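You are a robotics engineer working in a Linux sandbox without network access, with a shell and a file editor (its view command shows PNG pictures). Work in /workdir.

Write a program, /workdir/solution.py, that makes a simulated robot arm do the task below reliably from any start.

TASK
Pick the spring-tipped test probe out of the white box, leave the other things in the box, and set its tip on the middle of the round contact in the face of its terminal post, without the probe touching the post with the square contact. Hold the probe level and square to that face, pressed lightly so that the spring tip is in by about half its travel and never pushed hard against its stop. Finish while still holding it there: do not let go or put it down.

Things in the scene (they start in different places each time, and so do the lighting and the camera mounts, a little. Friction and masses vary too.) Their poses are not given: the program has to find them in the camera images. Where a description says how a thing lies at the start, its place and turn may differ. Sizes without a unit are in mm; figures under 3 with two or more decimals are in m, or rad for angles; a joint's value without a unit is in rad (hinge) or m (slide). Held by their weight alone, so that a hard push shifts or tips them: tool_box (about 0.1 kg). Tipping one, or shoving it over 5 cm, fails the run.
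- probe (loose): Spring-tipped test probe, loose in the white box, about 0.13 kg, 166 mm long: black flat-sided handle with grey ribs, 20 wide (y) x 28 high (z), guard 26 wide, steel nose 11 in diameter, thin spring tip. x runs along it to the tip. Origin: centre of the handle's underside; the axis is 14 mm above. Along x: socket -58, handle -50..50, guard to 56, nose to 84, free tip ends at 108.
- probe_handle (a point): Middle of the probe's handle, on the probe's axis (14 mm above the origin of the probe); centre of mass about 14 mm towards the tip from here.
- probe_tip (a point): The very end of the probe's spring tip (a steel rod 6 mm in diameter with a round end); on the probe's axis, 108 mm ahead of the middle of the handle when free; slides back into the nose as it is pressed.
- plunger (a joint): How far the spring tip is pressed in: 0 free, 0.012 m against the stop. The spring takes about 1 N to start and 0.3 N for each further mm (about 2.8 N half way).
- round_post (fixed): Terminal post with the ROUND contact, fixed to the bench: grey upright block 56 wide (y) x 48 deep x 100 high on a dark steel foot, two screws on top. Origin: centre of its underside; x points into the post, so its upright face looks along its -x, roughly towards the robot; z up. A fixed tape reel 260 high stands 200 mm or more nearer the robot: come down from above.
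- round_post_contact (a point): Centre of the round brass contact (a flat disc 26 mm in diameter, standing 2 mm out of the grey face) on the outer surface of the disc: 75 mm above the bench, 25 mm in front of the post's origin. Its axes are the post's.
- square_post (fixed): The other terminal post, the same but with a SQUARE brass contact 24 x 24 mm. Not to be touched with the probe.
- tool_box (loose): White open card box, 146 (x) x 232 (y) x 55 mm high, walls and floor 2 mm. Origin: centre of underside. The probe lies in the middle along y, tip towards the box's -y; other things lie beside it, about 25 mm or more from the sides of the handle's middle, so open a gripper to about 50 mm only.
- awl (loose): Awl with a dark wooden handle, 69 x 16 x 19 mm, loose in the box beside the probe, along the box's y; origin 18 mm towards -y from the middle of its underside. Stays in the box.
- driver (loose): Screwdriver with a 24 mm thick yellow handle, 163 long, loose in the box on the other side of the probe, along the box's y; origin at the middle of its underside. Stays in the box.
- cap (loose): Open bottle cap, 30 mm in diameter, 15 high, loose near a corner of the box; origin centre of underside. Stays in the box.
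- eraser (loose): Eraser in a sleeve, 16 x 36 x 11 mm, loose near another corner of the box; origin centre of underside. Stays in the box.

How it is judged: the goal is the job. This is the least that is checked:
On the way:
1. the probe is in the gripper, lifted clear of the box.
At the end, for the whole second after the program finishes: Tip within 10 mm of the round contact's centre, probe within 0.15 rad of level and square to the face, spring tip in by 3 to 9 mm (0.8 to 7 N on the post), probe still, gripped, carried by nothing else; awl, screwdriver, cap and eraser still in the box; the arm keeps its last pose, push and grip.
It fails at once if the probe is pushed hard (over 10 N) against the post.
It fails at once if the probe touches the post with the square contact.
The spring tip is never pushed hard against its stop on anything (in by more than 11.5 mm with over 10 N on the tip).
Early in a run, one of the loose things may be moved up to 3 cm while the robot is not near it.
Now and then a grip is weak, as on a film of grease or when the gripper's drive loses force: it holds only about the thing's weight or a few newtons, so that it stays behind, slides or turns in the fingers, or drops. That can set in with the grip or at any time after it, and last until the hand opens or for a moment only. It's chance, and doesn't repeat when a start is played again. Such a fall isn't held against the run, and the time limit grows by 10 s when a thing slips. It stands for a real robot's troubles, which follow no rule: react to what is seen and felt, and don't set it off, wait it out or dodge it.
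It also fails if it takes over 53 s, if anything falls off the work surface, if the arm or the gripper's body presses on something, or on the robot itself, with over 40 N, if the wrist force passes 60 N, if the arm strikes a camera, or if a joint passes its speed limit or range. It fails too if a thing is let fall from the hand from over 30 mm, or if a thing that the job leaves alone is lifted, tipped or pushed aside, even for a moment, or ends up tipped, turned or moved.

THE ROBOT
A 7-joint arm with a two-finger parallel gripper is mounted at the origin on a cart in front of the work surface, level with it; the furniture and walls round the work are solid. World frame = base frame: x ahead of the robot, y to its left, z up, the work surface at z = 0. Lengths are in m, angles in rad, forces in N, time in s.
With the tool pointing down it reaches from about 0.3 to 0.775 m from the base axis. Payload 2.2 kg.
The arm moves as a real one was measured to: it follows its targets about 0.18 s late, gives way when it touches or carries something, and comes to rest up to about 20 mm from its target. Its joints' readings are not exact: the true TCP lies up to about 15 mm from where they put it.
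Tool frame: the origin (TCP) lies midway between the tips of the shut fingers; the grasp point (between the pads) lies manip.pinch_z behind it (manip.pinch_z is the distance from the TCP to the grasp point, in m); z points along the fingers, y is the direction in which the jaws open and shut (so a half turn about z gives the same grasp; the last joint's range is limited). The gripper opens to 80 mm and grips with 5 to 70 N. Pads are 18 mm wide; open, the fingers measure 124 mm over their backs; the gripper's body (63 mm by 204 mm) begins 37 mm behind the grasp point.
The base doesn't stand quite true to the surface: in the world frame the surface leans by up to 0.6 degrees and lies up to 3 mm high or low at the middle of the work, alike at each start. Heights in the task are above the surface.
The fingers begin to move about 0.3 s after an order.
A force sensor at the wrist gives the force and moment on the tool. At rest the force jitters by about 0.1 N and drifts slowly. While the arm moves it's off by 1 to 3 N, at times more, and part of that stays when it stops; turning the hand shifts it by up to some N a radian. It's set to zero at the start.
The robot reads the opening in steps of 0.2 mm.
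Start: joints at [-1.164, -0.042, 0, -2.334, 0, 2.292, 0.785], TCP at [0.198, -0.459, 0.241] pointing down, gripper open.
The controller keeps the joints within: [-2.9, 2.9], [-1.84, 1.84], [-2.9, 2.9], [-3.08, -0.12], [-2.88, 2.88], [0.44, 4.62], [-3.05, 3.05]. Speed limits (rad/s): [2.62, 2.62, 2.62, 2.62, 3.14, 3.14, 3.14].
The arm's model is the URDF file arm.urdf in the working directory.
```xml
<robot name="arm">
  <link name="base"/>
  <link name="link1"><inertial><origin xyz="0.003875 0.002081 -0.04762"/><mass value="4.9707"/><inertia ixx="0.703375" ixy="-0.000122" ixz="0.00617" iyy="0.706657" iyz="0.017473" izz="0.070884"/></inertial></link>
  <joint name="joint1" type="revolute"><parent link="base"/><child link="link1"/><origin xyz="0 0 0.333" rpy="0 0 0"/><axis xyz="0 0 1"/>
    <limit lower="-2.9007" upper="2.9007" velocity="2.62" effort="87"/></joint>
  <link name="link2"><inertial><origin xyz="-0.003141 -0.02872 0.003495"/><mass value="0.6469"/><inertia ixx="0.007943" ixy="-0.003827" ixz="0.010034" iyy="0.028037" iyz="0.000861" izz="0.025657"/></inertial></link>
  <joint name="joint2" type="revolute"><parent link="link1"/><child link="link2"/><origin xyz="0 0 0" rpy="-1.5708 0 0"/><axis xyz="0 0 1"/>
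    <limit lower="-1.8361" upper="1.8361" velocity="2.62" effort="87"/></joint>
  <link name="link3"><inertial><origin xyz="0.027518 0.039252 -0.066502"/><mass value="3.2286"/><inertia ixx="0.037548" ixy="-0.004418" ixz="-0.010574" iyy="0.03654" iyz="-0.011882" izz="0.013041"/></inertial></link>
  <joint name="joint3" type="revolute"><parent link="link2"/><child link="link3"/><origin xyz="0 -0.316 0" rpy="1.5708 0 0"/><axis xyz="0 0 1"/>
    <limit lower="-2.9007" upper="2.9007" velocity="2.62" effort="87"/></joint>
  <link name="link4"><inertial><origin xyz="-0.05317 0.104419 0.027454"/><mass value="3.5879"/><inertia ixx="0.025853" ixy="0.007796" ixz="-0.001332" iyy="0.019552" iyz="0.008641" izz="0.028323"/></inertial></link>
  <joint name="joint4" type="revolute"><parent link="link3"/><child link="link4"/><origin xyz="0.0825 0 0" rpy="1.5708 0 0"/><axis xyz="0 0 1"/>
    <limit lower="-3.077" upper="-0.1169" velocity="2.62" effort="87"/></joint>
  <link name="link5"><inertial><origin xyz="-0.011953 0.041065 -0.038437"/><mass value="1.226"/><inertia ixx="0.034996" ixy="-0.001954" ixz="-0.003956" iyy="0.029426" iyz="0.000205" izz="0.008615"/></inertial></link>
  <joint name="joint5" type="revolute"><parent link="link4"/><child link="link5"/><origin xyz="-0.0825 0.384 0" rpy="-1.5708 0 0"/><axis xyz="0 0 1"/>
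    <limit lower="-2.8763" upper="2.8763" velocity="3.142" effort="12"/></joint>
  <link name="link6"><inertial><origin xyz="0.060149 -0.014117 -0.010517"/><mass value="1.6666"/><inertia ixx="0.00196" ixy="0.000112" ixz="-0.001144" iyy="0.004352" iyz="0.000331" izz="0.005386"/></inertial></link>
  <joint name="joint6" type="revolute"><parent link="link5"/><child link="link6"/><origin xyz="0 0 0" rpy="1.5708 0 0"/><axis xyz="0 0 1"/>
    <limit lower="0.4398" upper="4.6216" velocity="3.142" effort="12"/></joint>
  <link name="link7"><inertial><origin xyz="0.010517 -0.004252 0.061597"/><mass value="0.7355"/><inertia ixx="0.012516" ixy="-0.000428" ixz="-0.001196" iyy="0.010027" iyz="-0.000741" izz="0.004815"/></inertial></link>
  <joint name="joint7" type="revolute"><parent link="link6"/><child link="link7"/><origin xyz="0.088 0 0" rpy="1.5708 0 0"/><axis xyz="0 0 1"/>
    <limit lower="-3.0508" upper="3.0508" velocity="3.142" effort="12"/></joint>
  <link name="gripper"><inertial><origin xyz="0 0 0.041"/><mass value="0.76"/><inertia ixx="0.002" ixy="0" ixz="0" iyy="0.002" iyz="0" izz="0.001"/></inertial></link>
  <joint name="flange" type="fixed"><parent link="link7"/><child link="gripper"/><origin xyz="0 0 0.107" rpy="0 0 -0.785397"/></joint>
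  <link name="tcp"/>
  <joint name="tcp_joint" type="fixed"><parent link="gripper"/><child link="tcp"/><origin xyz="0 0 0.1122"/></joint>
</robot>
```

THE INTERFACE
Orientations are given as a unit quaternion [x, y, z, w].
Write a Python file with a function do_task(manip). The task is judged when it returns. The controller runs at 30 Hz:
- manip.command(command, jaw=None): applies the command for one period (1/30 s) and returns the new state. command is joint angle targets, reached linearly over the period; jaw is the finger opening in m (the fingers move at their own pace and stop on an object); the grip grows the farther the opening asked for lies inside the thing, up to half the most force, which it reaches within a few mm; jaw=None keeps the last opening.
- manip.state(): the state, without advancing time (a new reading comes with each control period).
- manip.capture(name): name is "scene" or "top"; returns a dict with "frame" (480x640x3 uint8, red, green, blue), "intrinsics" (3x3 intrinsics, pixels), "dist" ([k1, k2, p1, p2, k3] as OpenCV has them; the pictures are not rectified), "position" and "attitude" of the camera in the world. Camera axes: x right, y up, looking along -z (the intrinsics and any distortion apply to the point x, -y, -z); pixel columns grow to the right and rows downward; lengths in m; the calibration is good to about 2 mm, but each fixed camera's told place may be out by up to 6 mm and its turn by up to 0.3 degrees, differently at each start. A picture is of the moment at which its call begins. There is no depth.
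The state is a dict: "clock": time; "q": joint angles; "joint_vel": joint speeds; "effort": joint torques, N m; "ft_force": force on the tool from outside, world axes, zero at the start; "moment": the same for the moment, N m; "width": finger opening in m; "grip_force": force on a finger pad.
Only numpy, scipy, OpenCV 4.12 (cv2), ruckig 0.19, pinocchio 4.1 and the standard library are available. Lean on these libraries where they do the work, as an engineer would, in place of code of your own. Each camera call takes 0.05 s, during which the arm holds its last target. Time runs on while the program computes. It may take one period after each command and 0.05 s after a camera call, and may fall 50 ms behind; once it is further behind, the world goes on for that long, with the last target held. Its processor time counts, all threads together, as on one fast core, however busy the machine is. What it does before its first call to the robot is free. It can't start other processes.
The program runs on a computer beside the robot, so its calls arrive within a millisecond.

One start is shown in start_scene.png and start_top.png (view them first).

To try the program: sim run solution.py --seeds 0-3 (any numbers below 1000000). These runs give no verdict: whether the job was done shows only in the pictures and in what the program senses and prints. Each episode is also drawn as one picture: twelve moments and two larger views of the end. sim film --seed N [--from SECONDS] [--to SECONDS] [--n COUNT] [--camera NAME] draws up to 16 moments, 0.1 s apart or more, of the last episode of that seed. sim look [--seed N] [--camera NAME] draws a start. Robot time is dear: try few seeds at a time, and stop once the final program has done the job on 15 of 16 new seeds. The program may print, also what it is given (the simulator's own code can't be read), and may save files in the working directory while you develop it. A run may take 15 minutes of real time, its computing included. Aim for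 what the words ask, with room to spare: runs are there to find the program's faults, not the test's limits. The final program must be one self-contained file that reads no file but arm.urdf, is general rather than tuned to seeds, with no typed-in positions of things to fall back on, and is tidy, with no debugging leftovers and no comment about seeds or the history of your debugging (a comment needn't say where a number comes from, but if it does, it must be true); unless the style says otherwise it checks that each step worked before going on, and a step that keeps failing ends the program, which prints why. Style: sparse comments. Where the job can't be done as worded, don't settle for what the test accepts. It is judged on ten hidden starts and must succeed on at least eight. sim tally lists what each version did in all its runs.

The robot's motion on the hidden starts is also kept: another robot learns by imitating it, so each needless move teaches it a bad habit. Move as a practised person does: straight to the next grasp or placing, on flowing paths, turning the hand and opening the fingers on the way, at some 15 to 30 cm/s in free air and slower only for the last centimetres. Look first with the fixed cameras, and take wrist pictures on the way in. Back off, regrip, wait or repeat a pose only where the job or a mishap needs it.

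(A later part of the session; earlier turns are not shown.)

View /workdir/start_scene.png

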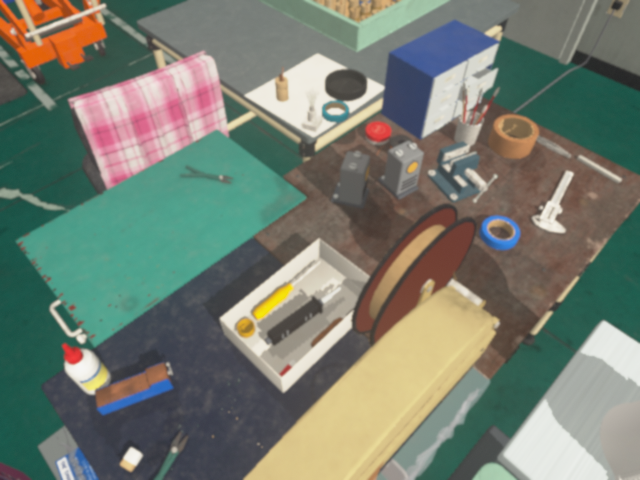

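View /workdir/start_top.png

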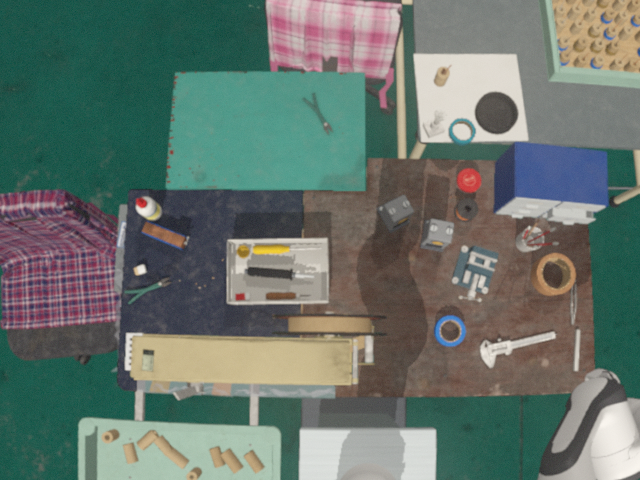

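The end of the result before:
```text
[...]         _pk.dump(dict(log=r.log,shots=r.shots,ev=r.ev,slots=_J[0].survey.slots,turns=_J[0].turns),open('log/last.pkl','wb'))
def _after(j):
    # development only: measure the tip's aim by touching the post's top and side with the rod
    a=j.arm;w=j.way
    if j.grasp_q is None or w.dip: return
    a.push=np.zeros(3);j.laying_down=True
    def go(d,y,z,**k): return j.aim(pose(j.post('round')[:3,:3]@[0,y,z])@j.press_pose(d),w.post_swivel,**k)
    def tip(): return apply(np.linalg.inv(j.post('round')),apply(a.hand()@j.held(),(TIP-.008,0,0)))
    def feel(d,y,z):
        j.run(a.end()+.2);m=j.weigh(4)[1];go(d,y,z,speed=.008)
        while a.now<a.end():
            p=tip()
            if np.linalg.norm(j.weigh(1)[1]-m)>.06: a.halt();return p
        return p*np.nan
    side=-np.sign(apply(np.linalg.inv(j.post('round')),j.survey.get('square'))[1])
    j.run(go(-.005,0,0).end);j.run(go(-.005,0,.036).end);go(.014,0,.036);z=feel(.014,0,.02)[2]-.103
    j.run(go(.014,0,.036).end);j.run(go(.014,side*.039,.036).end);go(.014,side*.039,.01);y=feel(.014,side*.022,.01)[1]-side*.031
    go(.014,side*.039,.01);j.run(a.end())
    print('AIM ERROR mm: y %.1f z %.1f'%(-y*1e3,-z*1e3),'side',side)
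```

```bash
cd /workdir && cp solution.py dev/sol_ctx1.py && sim run solution.py --seeds 39 && sim run solution.py --seeds 67 && sim run solution.py --seeds 26; sim look --seed 39 --camera top; sim look --seed 26 --camera top; ls
```

```text
seed 39: ran (1.91 s, 0.44 s of it while the program computed)
  peaks (forces smoothed over 0.04 s; joint_speed as a share of its limit): {'wrist_N': 0.06, 'joint_speed': 0.0}
  printed:
    Stopped: the square post or the reel stands where the probe would have to be held
seed 39 drawn, picture: /workdir/pics/film_27_39.png
1 run
seed 67: ran (1.93 s, 0.47 s of it while the program computed)
  peaks (forces smoothed over 0.04 s; joint_speed as a share of its limit): {'wrist_N': 0.05, 'joint_speed': 0.0}
  printed:
    Stopped: the square post or the reel stands where the probe would have to be held
seed 67 drawn, picture: /workdir/pics/film_28_67.png
1 run
seed 26: ran (1.92 s, 0.45 s of it while the program computed)
  peaks (forces smoothed over 0.04 s; joint_speed as a share of its limit): {'wrist_N': 0.05, 'joint_speed': 0.0}
  printed:
    Stopped: the square post or the reel stands where the probe would have to be held
seed 26 drawn, picture: /workdir/pics/film_29_26.png
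1 run
picture: /workdir/pics/look_122.png
picture: /workdir/pics/look_123.png
arm.urdf
data
dev
log
looks
pics
solution.py
start_scene.png
start_top.png
```

```bash
cd /workdir && sim look --seed 39 --camera scene; sim look --seed 26 --camera scene; sim look --seed 67 --camera top;sim look --seed 67 --camera scene; python3 -c "
import cv2,numpy as np
I=[cv2.imread(f'pics/look_{i}.png') for i in (122,124,123,125,126,127)]
print([i.shape for i in I])
cv2.imwrite('pics/o.png',np.vstack([np.hstack(I[k:k+2]) for k in (0,2,4)]))"
```

View /workdir/pics/o.png

```text
picture: /workdir/pics/look_124.png
picture: /workdir/pics/look_125.png
picture: /workdir/pics/look_126.png
picture: /workdir/pics/look_127.png
[(480, 640, 3), (480, 640, 3), (480, 640, 3), (480, 640, 3), (480, 640, 3), (480, 640, 3)]
```

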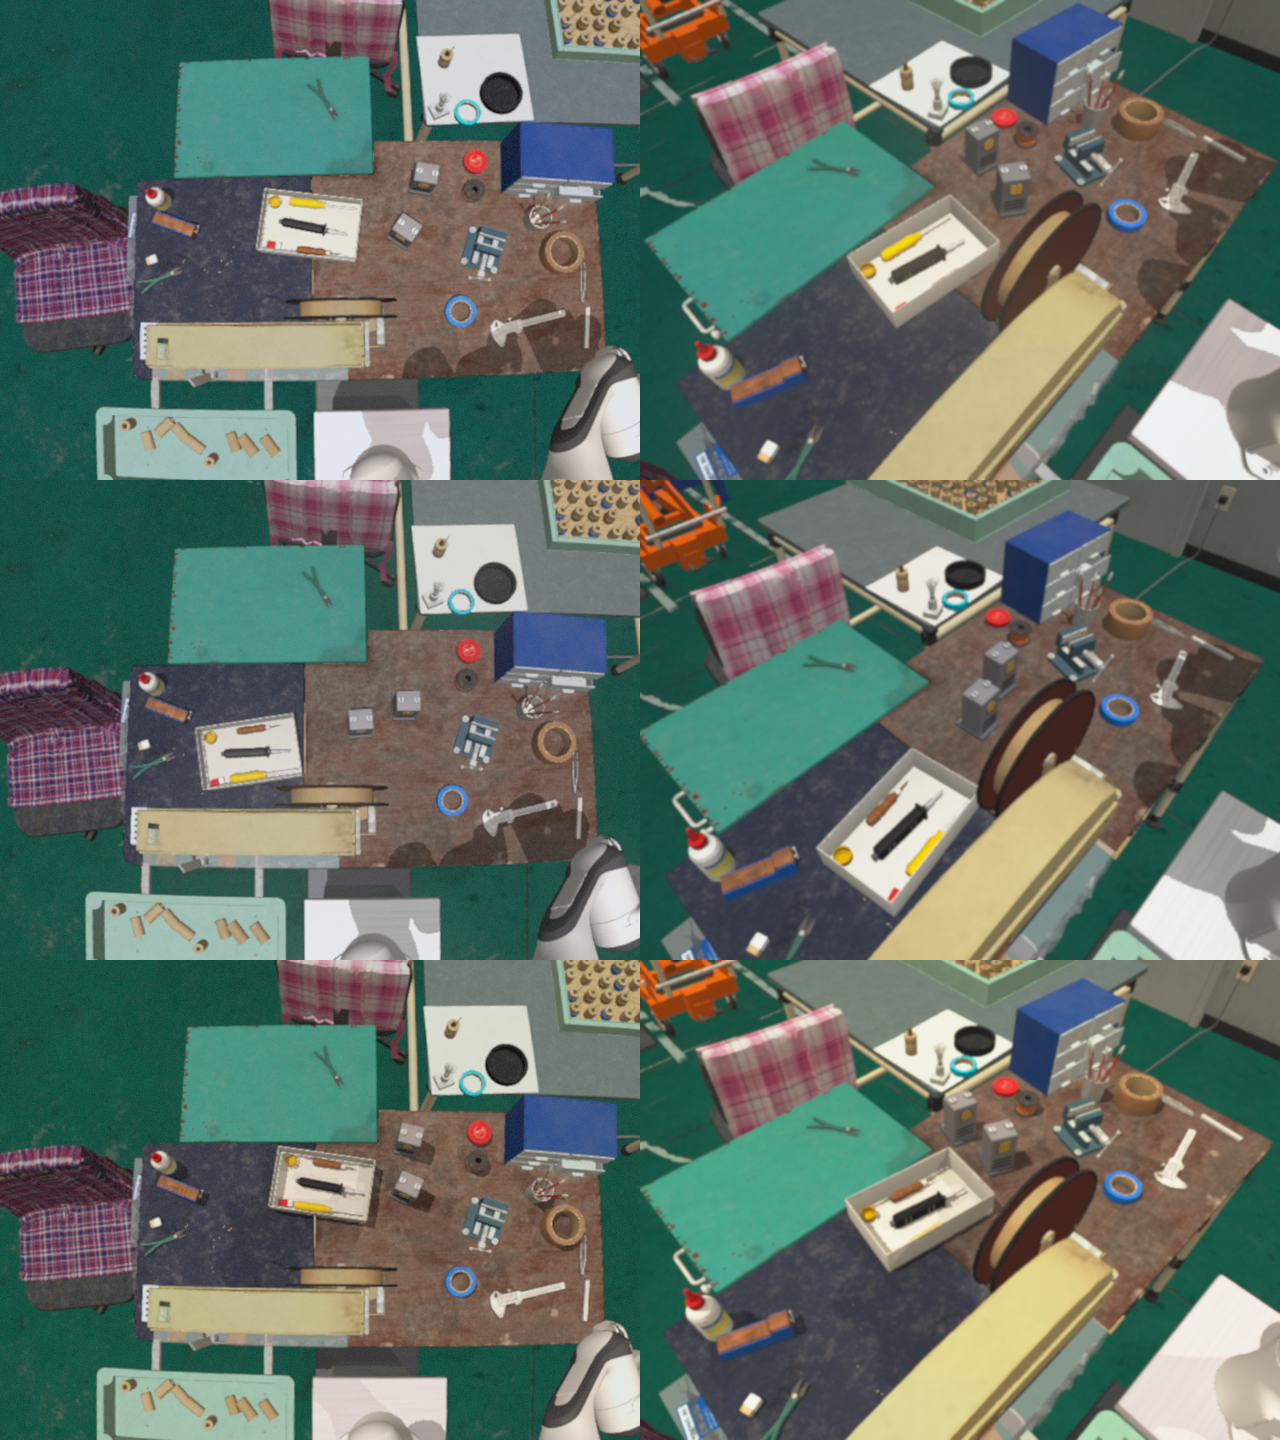

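```bash
cd /workdir && cat dev/off.py dev/feas.py; python3 dev/off.py 2>&1 | tail -80
```

```text
import sys;sys.path.insert(0,'.');sys.path.insert(0,'dev')
import solution as S, pickle, numpy as np, time, io, contextlib
from multiprocessing import Pool
np.set_printoptions(suppress=True,linewidth=200)
L=pickle.load(open('looks/all.pkl','rb'))
for i in range(12): L[i]=pickle.load(open('data/g%d.pkl'%i,'rb'))[0]
class Fake:
    pinch_z=.0088
    def __init__(s,c): s.c=c;s.t=0;s.q=np.array([-1.164,-.042,0,-2.334,0,2.292,.785])
    def state(s): return dict(clock=s.t,q=s.q,joint_vel=np.zeros(7),ft_force=np.zeros(3),moment=np.zeros(3),width=.02,grip_force=35)
    def command(s,c,jaw=None): s.t+=1/30;return s.state()
    def capture(s,n): return s.c[n]
def one(i):
    b=io.StringIO()
    with contextlib.redirect_stdout(b):
        j=S.Job(Fake(L[i]));j.survey.cov[10:22,10:22]*=1 if i<12 else 25;t=time.process_time()
        try:
            j.find_things();t1=time.process_time();j.survey.get('reel')[:]=(.388,.097,.14);print(j.survey.get('round')[:2].round(3),S.angles(j.turns['round'])[0].round(2),j.survey.get('probe')[:2].round(3),end=' ');j.plan();print('t %.2f %.2f'%(t1-t,time.process_time()-t1))
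        except S.Failure as e: print('FAIL',e)
    return '%d %s'%(i,b.getvalue().replace('\n',' | '))
if __name__=='__main__':
    for o in Pool(4).map(one,sorted(L)): print(o)
from off import *
def one(i):
    vs={n:S.View(n,c,lambda:0) for n,c in L[i].items()}
    try: sp=S.spot_posts(vs)
    except S.Failure: return None
    posts=[{n:S.fit_post(v,a[n],b[n]) for n,v in vs.items()} for a,b in (sp,sp[::-1])]
    votes=[sum(S.roundness(vs[n],T) for n,T in p.items()) for p in posts];k=int(np.argmax(votes))
    r,c=S.spot_probe(vs['top']);pr={n:S.fit_probe(v,S.spot_probe(v,r)[0]) for n,v in vs.items()}
    return i,posts[k]['top'],posts[1-k]['top'],S.find_reel(vs['top']),pr['top'],(pr['scene']-pr['top'])[:2,3],(posts[k]['scene']-posts[k]['top'])[:2,3],np.round(votes)
R=[r for r in Pool(4).map(one,sorted(L)) if r];pickle.dump(R,open('log/layouts.pkl','wb'))
for i,A,B,reel,P,d1,d2,v in R:
    g=[]
    for sk in(-.14,-.07,0,.07,.14):
        b=S.placed(A@S.pose(S.CONTACT_AT,sk)@S.pose((.006-.108,0,0)),S.PROBE_SPHERES);g.append((S.reel_gap(reel,b),S.post_gap(B,b)))
    g=np.array(g)*1e3
    print(i,A[:2,3].round(3),S.angles(A)[0].round(2),'reel',reel[:2].round(3),g[:,0].round(),'sq',g[:,1].round(),'***' if g[2].min()<20 else '', (d1*1e3).round(),(d2*1e3).round()) if g[2].min()<30 or abs(d1-d2).max()>.006 else 0
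print(len(R))
0 [0.588 0.051] -0.21 [0.566 0.298] plan [19.182  0.012] [ 0.025  0.24   0.    -0.     0.    -0.035  0.007  0.45   0.   ] [0.046 0.012] | t 0.45 0.07 | 
1 [ 0.702 -0.002] 0.11 [0.556 0.297] plan [0.5   0.036] [ 0.014  0.     3.142 -0.     0.     0.     0.012  0.     0.   ] [0.036 0.038] | t 0.39 0.02 | 
2 [ 0.688 -0.019] -0.24 [0.563 0.161] plan [0.416 0.013] [ 0.014  0.     0.    -0.    -0.3    0.     0.012  0.     0.   ] [0.013 0.022] | t 0.42 0.01 | 
3 [ 0.564 -0.132] -0.28 [0.62  0.185] plan [0.094 0.009] [ 0.014  0.     0.    -0.     0.     0.     0.012  0.     0.   ] [0.057 0.009] | t 0.40 0.01 | 
4 [ 0.689 -0.063] -0.1 [0.579 0.23 ] plan [0.935 0.007] [ 0.002  0.     3.142 -0.     0.     0.     0.012  0.     0.   ] [0.038 0.024] | t 0.38 0.02 | 
5 [0.659 0.05 ] 0.22 [0.595 0.288] plan [1.11  0.014] [ 0.025  0.     3.142 -0.     0.     0.     0.012  0.    -0.3  ] [0.059 0.014] | t 0.36 0.02 | 
6 [ 0.579 -0.018] -0.22 [0.547 0.232] FAIL the square post or the reel stands where the probe would have to be held | 
7 [ 0.644 -0.037] 0.08 [0.55  0.194] plan [1.74  0.008] [ 0.014  0.     0.    -0.04   0.     0.     0.012  0.    -0.3  ] [0.008 0.008] | t 0.40 0.03 | 
8 [ 0.705 -0.153] 0.07 [0.617 0.207] plan [0.    0.017] [ 0.014  0.     0.    -0.     0.     0.     0.012  0.     0.   ] [0.063 0.093] | t 0.40 0.01 | 
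9 [ 0.559 -0.081] 0.25 [0.532 0.256] plan [4.287 0.008] [ 0.036  0.12   0.    -0.     0.     0.     0.007  0.     0.   ] [0.008 0.009] | t 0.40 0.20 | 
10 [0.675 0.028] -0.1 [0.569 0.175] plan [0.497 0.008] [ 0.025  0.     0.    -0.     0.     0.     0.012  0.     0.   ] [0.008 0.016] | t 0.39 0.01 | 
11 [ 0.687 -0.047] 0.22 [0.585 0.184] plan [4.481 0.007] [-0.022  0.     3.142 -0.     0.     0.035  0.012  0.     0.   ] [0.047 0.022] | t 0.45 0.04 | 
20 [0.668 0.004] 0.25 [0.519 0.237] plan [4.712 0.006] [ 0.002  0.     0.    -0.    -0.9    0.     0.012  0.    -0.3  ] [0.006 0.015] | t 0.42 0.06 | 
21 [0.649 0.004] -0.04 [0.542 0.188] plan [8.633 0.008] [-0.01   0.     3.142 -0.04   0.     0.     0.012  0.     1.2  ] [0.008 0.01 ] | t 0.50 0.16 | 
22 [ 0.686 -0.034] 0.18 [0.537 0.188] plan [2.285 0.007] [ 0.025  0.     0.    -0.04  -0.3    0.     0.012  0.     0.   ] [0.007 0.043] | t 0.39 0.03 | 
23 [ 0.589 -0.133] 0.09 [0.551 0.223] plan [0.826 0.01 ] [ 0.002  0.     3.142 -0.     0.     0.     0.012  0.     0.   ] [0.01  0.026] | t 0.46 0.02 | 
24 [ 0.588 -0.021] -0.02 [0.507 0.245] plan [21.367  0.004] [ 0.014  0.     0.    -0.04  -0.9    0.07   0.012  0.     0.9  ] [0.004 0.005] | t 0.40 0.12 | 
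25 [ 0.618 -0.019] -0.13 [0.567 0.183] plan [2.096 0.01 ] [ 0.025  0.12   0.    -0.     0.     0.     0.012  0.    -0.3  ] [0.023 0.01 ] | t 0.39 0.05 | 
26 [0.563 0.03 ] 0.06 [0.496 0.302] FAIL the square post or the reel stands where the probe would have to be held | 
27 [ 0.586 -0.108] 0.28 [0.592 0.287] plan [0.508 0.027] [ 0.014  0.     0.    -0.    -0.3    0.     0.012  0.     0.   ] [0.062 0.027] | t 0.41 0.01 | 
28 [ 0.611 -0.038] 0.28 [0.549 0.219] plan [2.145 0.009] [ 0.002  0.     0.    -0.    -0.3    0.     0.012  0.     0.6  ] [0.009 0.015] | t 0.40 0.04 | 
29 [ 0.557 -0.016] -0.16 [0.534 0.183] FAIL the square post or the reel stands where the probe would have to be held | 
30 [ 0.69  -0.031] -0.17 [0.545 0.291] plan [11.735  0.007] [-0.022  0.     0.    -0.    -0.3   -0.07   0.007  0.    -0.3  ] [0.049 0.01 ] | t 0.46 0.04 | 
31 [ 0.643 -0.146] 0.1 [0.625 0.191] plan [0.    0.056] [ 0.014  0.     0.    -0.     0.     0.     0.012  0.     0.   ] [0.062 0.056] | t 0.45 0.01 | 
32 [ 0.593 -0.002] -0.22 [0.593 0.206] plan [12.161  0.006] [ 0.036  0.12   0.    -0.     0.     0.     0.007  0.45  -0.3  ] [0.043 0.006] | t 0.37 0.07 | 
33 [0.689 0.093] -0.15 [0.543 0.211] plan [1.664 0.01 ] [ 0.002  0.     0.    -0.04  -0.3    0.     0.012  0.     0.   ] [0.01  0.011] | t 0.36 0.03 | 
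34 [ 0.647 -0.119] 0.05 [0.531 0.232] plan [2.314 0.006] [ 0.002  0.     0.    -0.04   0.     0.     0.012  0.     0.   ] [0.006 0.032] | t 0.41 0.03 | 
35 [0.624 0.077] -0.18 [0.507 0.241] plan [7.299 0.006] [ 0.036  0.12   0.    -0.08   0.     0.     0.012  0.     0.   ] [0.006 0.012] | t 0.42 0.16 | 
36 [ 0.701 -0.108] -0.21 [0.544 0.223] plan [1.    0.012] [ 0.014  0.     0.    -0.04   0.     0.     0.012  0.     0.   ] [0.012 0.056] | t 0.45 0.02 | 
37 [ 0.568 -0.047] 0.2 [0.605 0.221] plan [2.484 0.009] [ 0.036  0.     0.    -0.     0.     0.     0.012  0.     0.6  ] [0.051 0.009] | t 0.38 0.09 | 
38 [ 0.592 -0.144] -0.12 [0.601 0.213] plan [0.    0.025] [ 0.014  0.     0.    -0.     0.     0.     0.012  0.     0.   ] [0.053 0.025] | t 0.38 0.01 | 
39 [ 0.692 -0.106] -0.21 [0.588 0.185] FAIL the square post or the reel stands where the probe would have to be held | 
40 FAIL could not find both terminal posts | 
41 [ 0.71  -0.045] -0.17 [0.568 0.27 ] plan [0.    0.014] [ 0.014  0.     0.    -0.     0.     0.     0.012  0.     0.   ] [0.041 0.048] | t 0.43 0.01 | 
42 [ 0.704 -0.103] -0.22 [0.495 0.291] plan [0.658 0.011] [ 0.002  0.     0.    -0.    -0.3    0.     0.012  0.     0.   ] [0.011 0.045] | t 0.41 0.02 | 
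43 [0.652 0.015] -0.24 [0.584 0.257] plan [1.36  0.015] [ 0.036  0.     0.    -0.     0.     0.     0.012  0.    -0.3  ] [0.047 0.015] | t 0.45 0.03 | 
44 [ 0.65  -0.101] 0.09 [0.581 0.233] plan [0.    0.029] [ 0.014  0.     0.    -0.     0.     0.     0.012  0.     0.   ] [0.042 0.032] | t 0.40 0.01 | 
45 [ 0.628 -0.122] -0.25 [0.553 0.268] plan [0.    0.013] [ 0.014  0.     0.    -0.     0.     0.     0.012  0.     0.   ] [0.028 0.013] | t 0.42 0.01 | 
46 [ 0.645 -0.111] -0.28 [0.596 0.186] plan [0.    0.012] [ 0.014  0.     0.    -0.     0.     0.     0.012  0.     0.   ] [0.042 0.012] | t 0.40 0.01 | 
47 [0.695 0.06 ] 0.13 [0.575 0.191] plan [0.36  0.024] [ 0.014  0.     0.    -0.    -0.3    0.     0.012  0.     0.   ] [0.029 0.024] | t 0.40 0.01 | 
48 [ 0.573 -0.103] -0.16 [0.539 0.198] plan [2.452 0.007] [ 0.025  0.     0.    -0.04  -0.3    0.     0.012  0.     0.3  ] [0.007 0.009] | t 0.41 0.03 | 
49 [ 0.551 -0.039] 0.19 [0.535 0.174] plan [7.956 0.007] [ 0.036  0.12   0.    -0.04   0.    -0.035  0.007  0.     0.6  ] [0.014 0.007] | t 0.43 0.27 | 
50 [0.602 0.035] 0.16 [0.548 0.292] plan [10.449  0.007] [ 0.036  0.12   0.    -0.     0.     0.     0.007  0.45  -0.3  ] [0.033 0.007] | t 0.42 0.11 | 
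51 [0.576 0.02 ] -0.01 [0.575 0.205] FAIL the square post or the reel stands where the probe would have to be held | 
52 [ 0.676 -0.086] 0.06 [0.576 0.291] plan [0.36 0.04] [ 0.014  0.     0.    -0.     0.3    0.     0.012  0.     0.   ] [0.046 0.04 ] | t 0.41 0.02 | 
53 [ 0.653 -0.138] 0.29 [0.569 0.282] plan [0.    0.048] [ 0.014  0.     0.    -0.     0.     0.     0.012  0.     0.   ] [0.048 0.074] | t 0.40 0.01 | 
54 [ 0.662 -0.074] -0.15 [0.582 0.243] plan [2.808 0.004] [ 0.036  0.     0.    -0.     0.     0.035  0.012  0.     0.   ] [0.034 0.033] | t 0.38 0.02 | 
55 [ 0.578 -0.033] -0.13 [0.601 0.305] FAIL the square post or the reel stands where the probe would have to be held | 
56 [0.689 0.099] 0.2 [0.527 0.212] plan [5.49  0.006] [ 0.002  0.     0.    -0.08   0.     0.     0.012  0.     0.   ] [0.006 0.01 ] | t 0.38 0.07 | 
57 [ 0.604 -0.068] 0.21 [0.613 0.2  ] plan [0.093 0.009] [ 0.014  0.     0.    -0.     0.     0.     0.012  0.     0.   ] [0.056 0.009] | t 0.41 0.01 | 
58 [0.6   0.016] -0.3 [0.55  0.289] plan [11.299  0.01 ] [ 0.014  0.24   0.    -0.    -0.6   -0.035  0.007  0.     0.   ] [0.013 0.01 ] | t 0.42 0.22 | 
59 [0.712 0.09 ] 0.26 [0.56  0.191] plan [0.072 0.009] [ 0.014  0.     0.    -0.     0.     0.     0.012  0.     0.   ] [0.009 0.04 ] | t 0.44 0.01 | 
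60 [0.635 0.033] -0.02 [0.52  0.295] plan [1.752 0.01 ] [ 0.025  0.12   0.    -0.     0.     0.     0.012  0.     0.   ] [0.013 0.01 ] | t 0.41 0.05 | 
61 [ 0.583 -0.048] -0.29 [0.556 0.308] plan [17.528  0.01 ] [ 0.036  0.12   0.    -0.     0.    -0.035  0.007  0.45  -0.3  ] [0.039 0.01 ] | t 0.38 0.03 | 
62 [ 0.691 -0.028] -0.19 [0.562 0.268] plan [0.36  0.027] [ 0.014  0.     0.    -0.    -0.3    0.     0.012  0.     0.   ] [0.03  0.027] | t 0.43 0.01 | 
63 [ 0.613 -0.017] -0.01 [0.587 0.186] plan [3.697 0.011] [ 0.025  0.12   0.    -0.     0.     0.     0.007  0.    -0.3  ] [0.039 0.011] | t 0.43 0.05 | 
64 [0.607 0.011] 0.2 [0.541 0.265] plan [5.107 0.009] [ 0.002  0.     0.    -0.    -0.3    0.035  0.012  0.     0.9  ] [0.017 0.009] | t 0.39 0.07 | 
65 [0.704 0.051] -0.21 [0.584 0.182] plan [0.36 0.03] [ 0.014  0.     0.    -0.    -0.3    0.     0.012  0.     0.   ] [0.035 0.032] | t 0.42 0.01 | 
66 [ 0.64  -0.136] -0.19 [0.6   0.304] plan [0.    0.026] [ 0.014  0.     0.    -0.     0.     0.     0.012  0.     0.   ] [0.081 0.026] | t 0.36 0.01 | 
67 [ 0.718 -0.059] -0.25 [0.609 0.154] FAIL the square post or the reel stands where the probe would have to be held | 
68 [ 0.535 -0.029] -0.24 [0.513 0.189] FAIL the square post or the reel stands where the probe would have to be held | 
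69 [0.705 0.05 ] 0.02 [0.507 0.29 ] plan [0.658 0.013] [ 0.002  0.     0.    -0.    -0.3    0.     0.012  0.     0.   ] [0.013 0.02 ] | t 0.44 0.01 | 
70 [0.663 0.017] 0.08 [0.544 0.204] plan [1.696 0.008] [ 0.014  0.     0.    -0.04   0.     0.     0.012  0.    -0.3  ] [0.008 0.008] | t 0.48 0.02 | 
71 [ 0.701 -0.041] 0.27 [0.601 0.154] plan [7.058 0.01 ] [ 0.036  0.     0.    -0.     0.    -0.07   0.012  0.     0.   ] [0.034 0.069] | t 0.39 0.01 | 
72 [ 0.66  -0.077] -0.08 [0.6   0.256] plan [0.5   0.017] [ 0.014  0.     3.142 -0.     0.     0.     0.012  0.     0.   ] [0.058 0.017] | t 0.45 0.02 | 
73 [ 0.632 -0.016] 0.21 [0.588 0.174] plan [1.143 0.007] [ 0.025  0.     0.    -0.     0.     0.     0.012  0.    -0.3  ] [0.033 0.007] | t 0.41 0.02 | 
74 [ 0.669 -0.069] 0.06 [0.538 0.176] plan [8.485 0.005] [ 0.002  0.12   0.    -0.04   0.     0.035  0.012  0.     0.   ] [0.006 0.041] | t 0.44 0.05 | 
75 [ 0.593 -0.141] -0.15 [0.554 0.261] plan [0.    0.021] [ 0.014  0.     0.    -0.     0.     0.     0.012  0.     0.   ] [0.026 0.021] | t 0.40 0.01 | 
76 [0.591 0.016] 0.28 [0.591 0.234] plan [4.117 0.006] [ 0.014  0.     0.    -0.     0.     0.     0.012  0.     0.9  ] [0.052 0.006] | t 0.40 0.08 | 
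77 [ 0.683 -0.014] -0.31 [0.585 0.2  ] FAIL the square post or the reel stands where the probe would have to be held | 
78 [0.706 0.07 ] -0.12 [0.56  0.304] plan [0.    0.032] [ 0.014  0.     0.    -0.     0.     0.     0.012  0.     0.   ] [0.048 0.032] | t 0.40 0.01 | 
79 [0.687 0.136] -0.21 [0.566 0.276] plan [0.5   0.026] [ 0.014  0.     3.142 -0.     0.     0.     0.012  0.     0.   ] [0.035 0.026] | t 0.46 0.02 |
```

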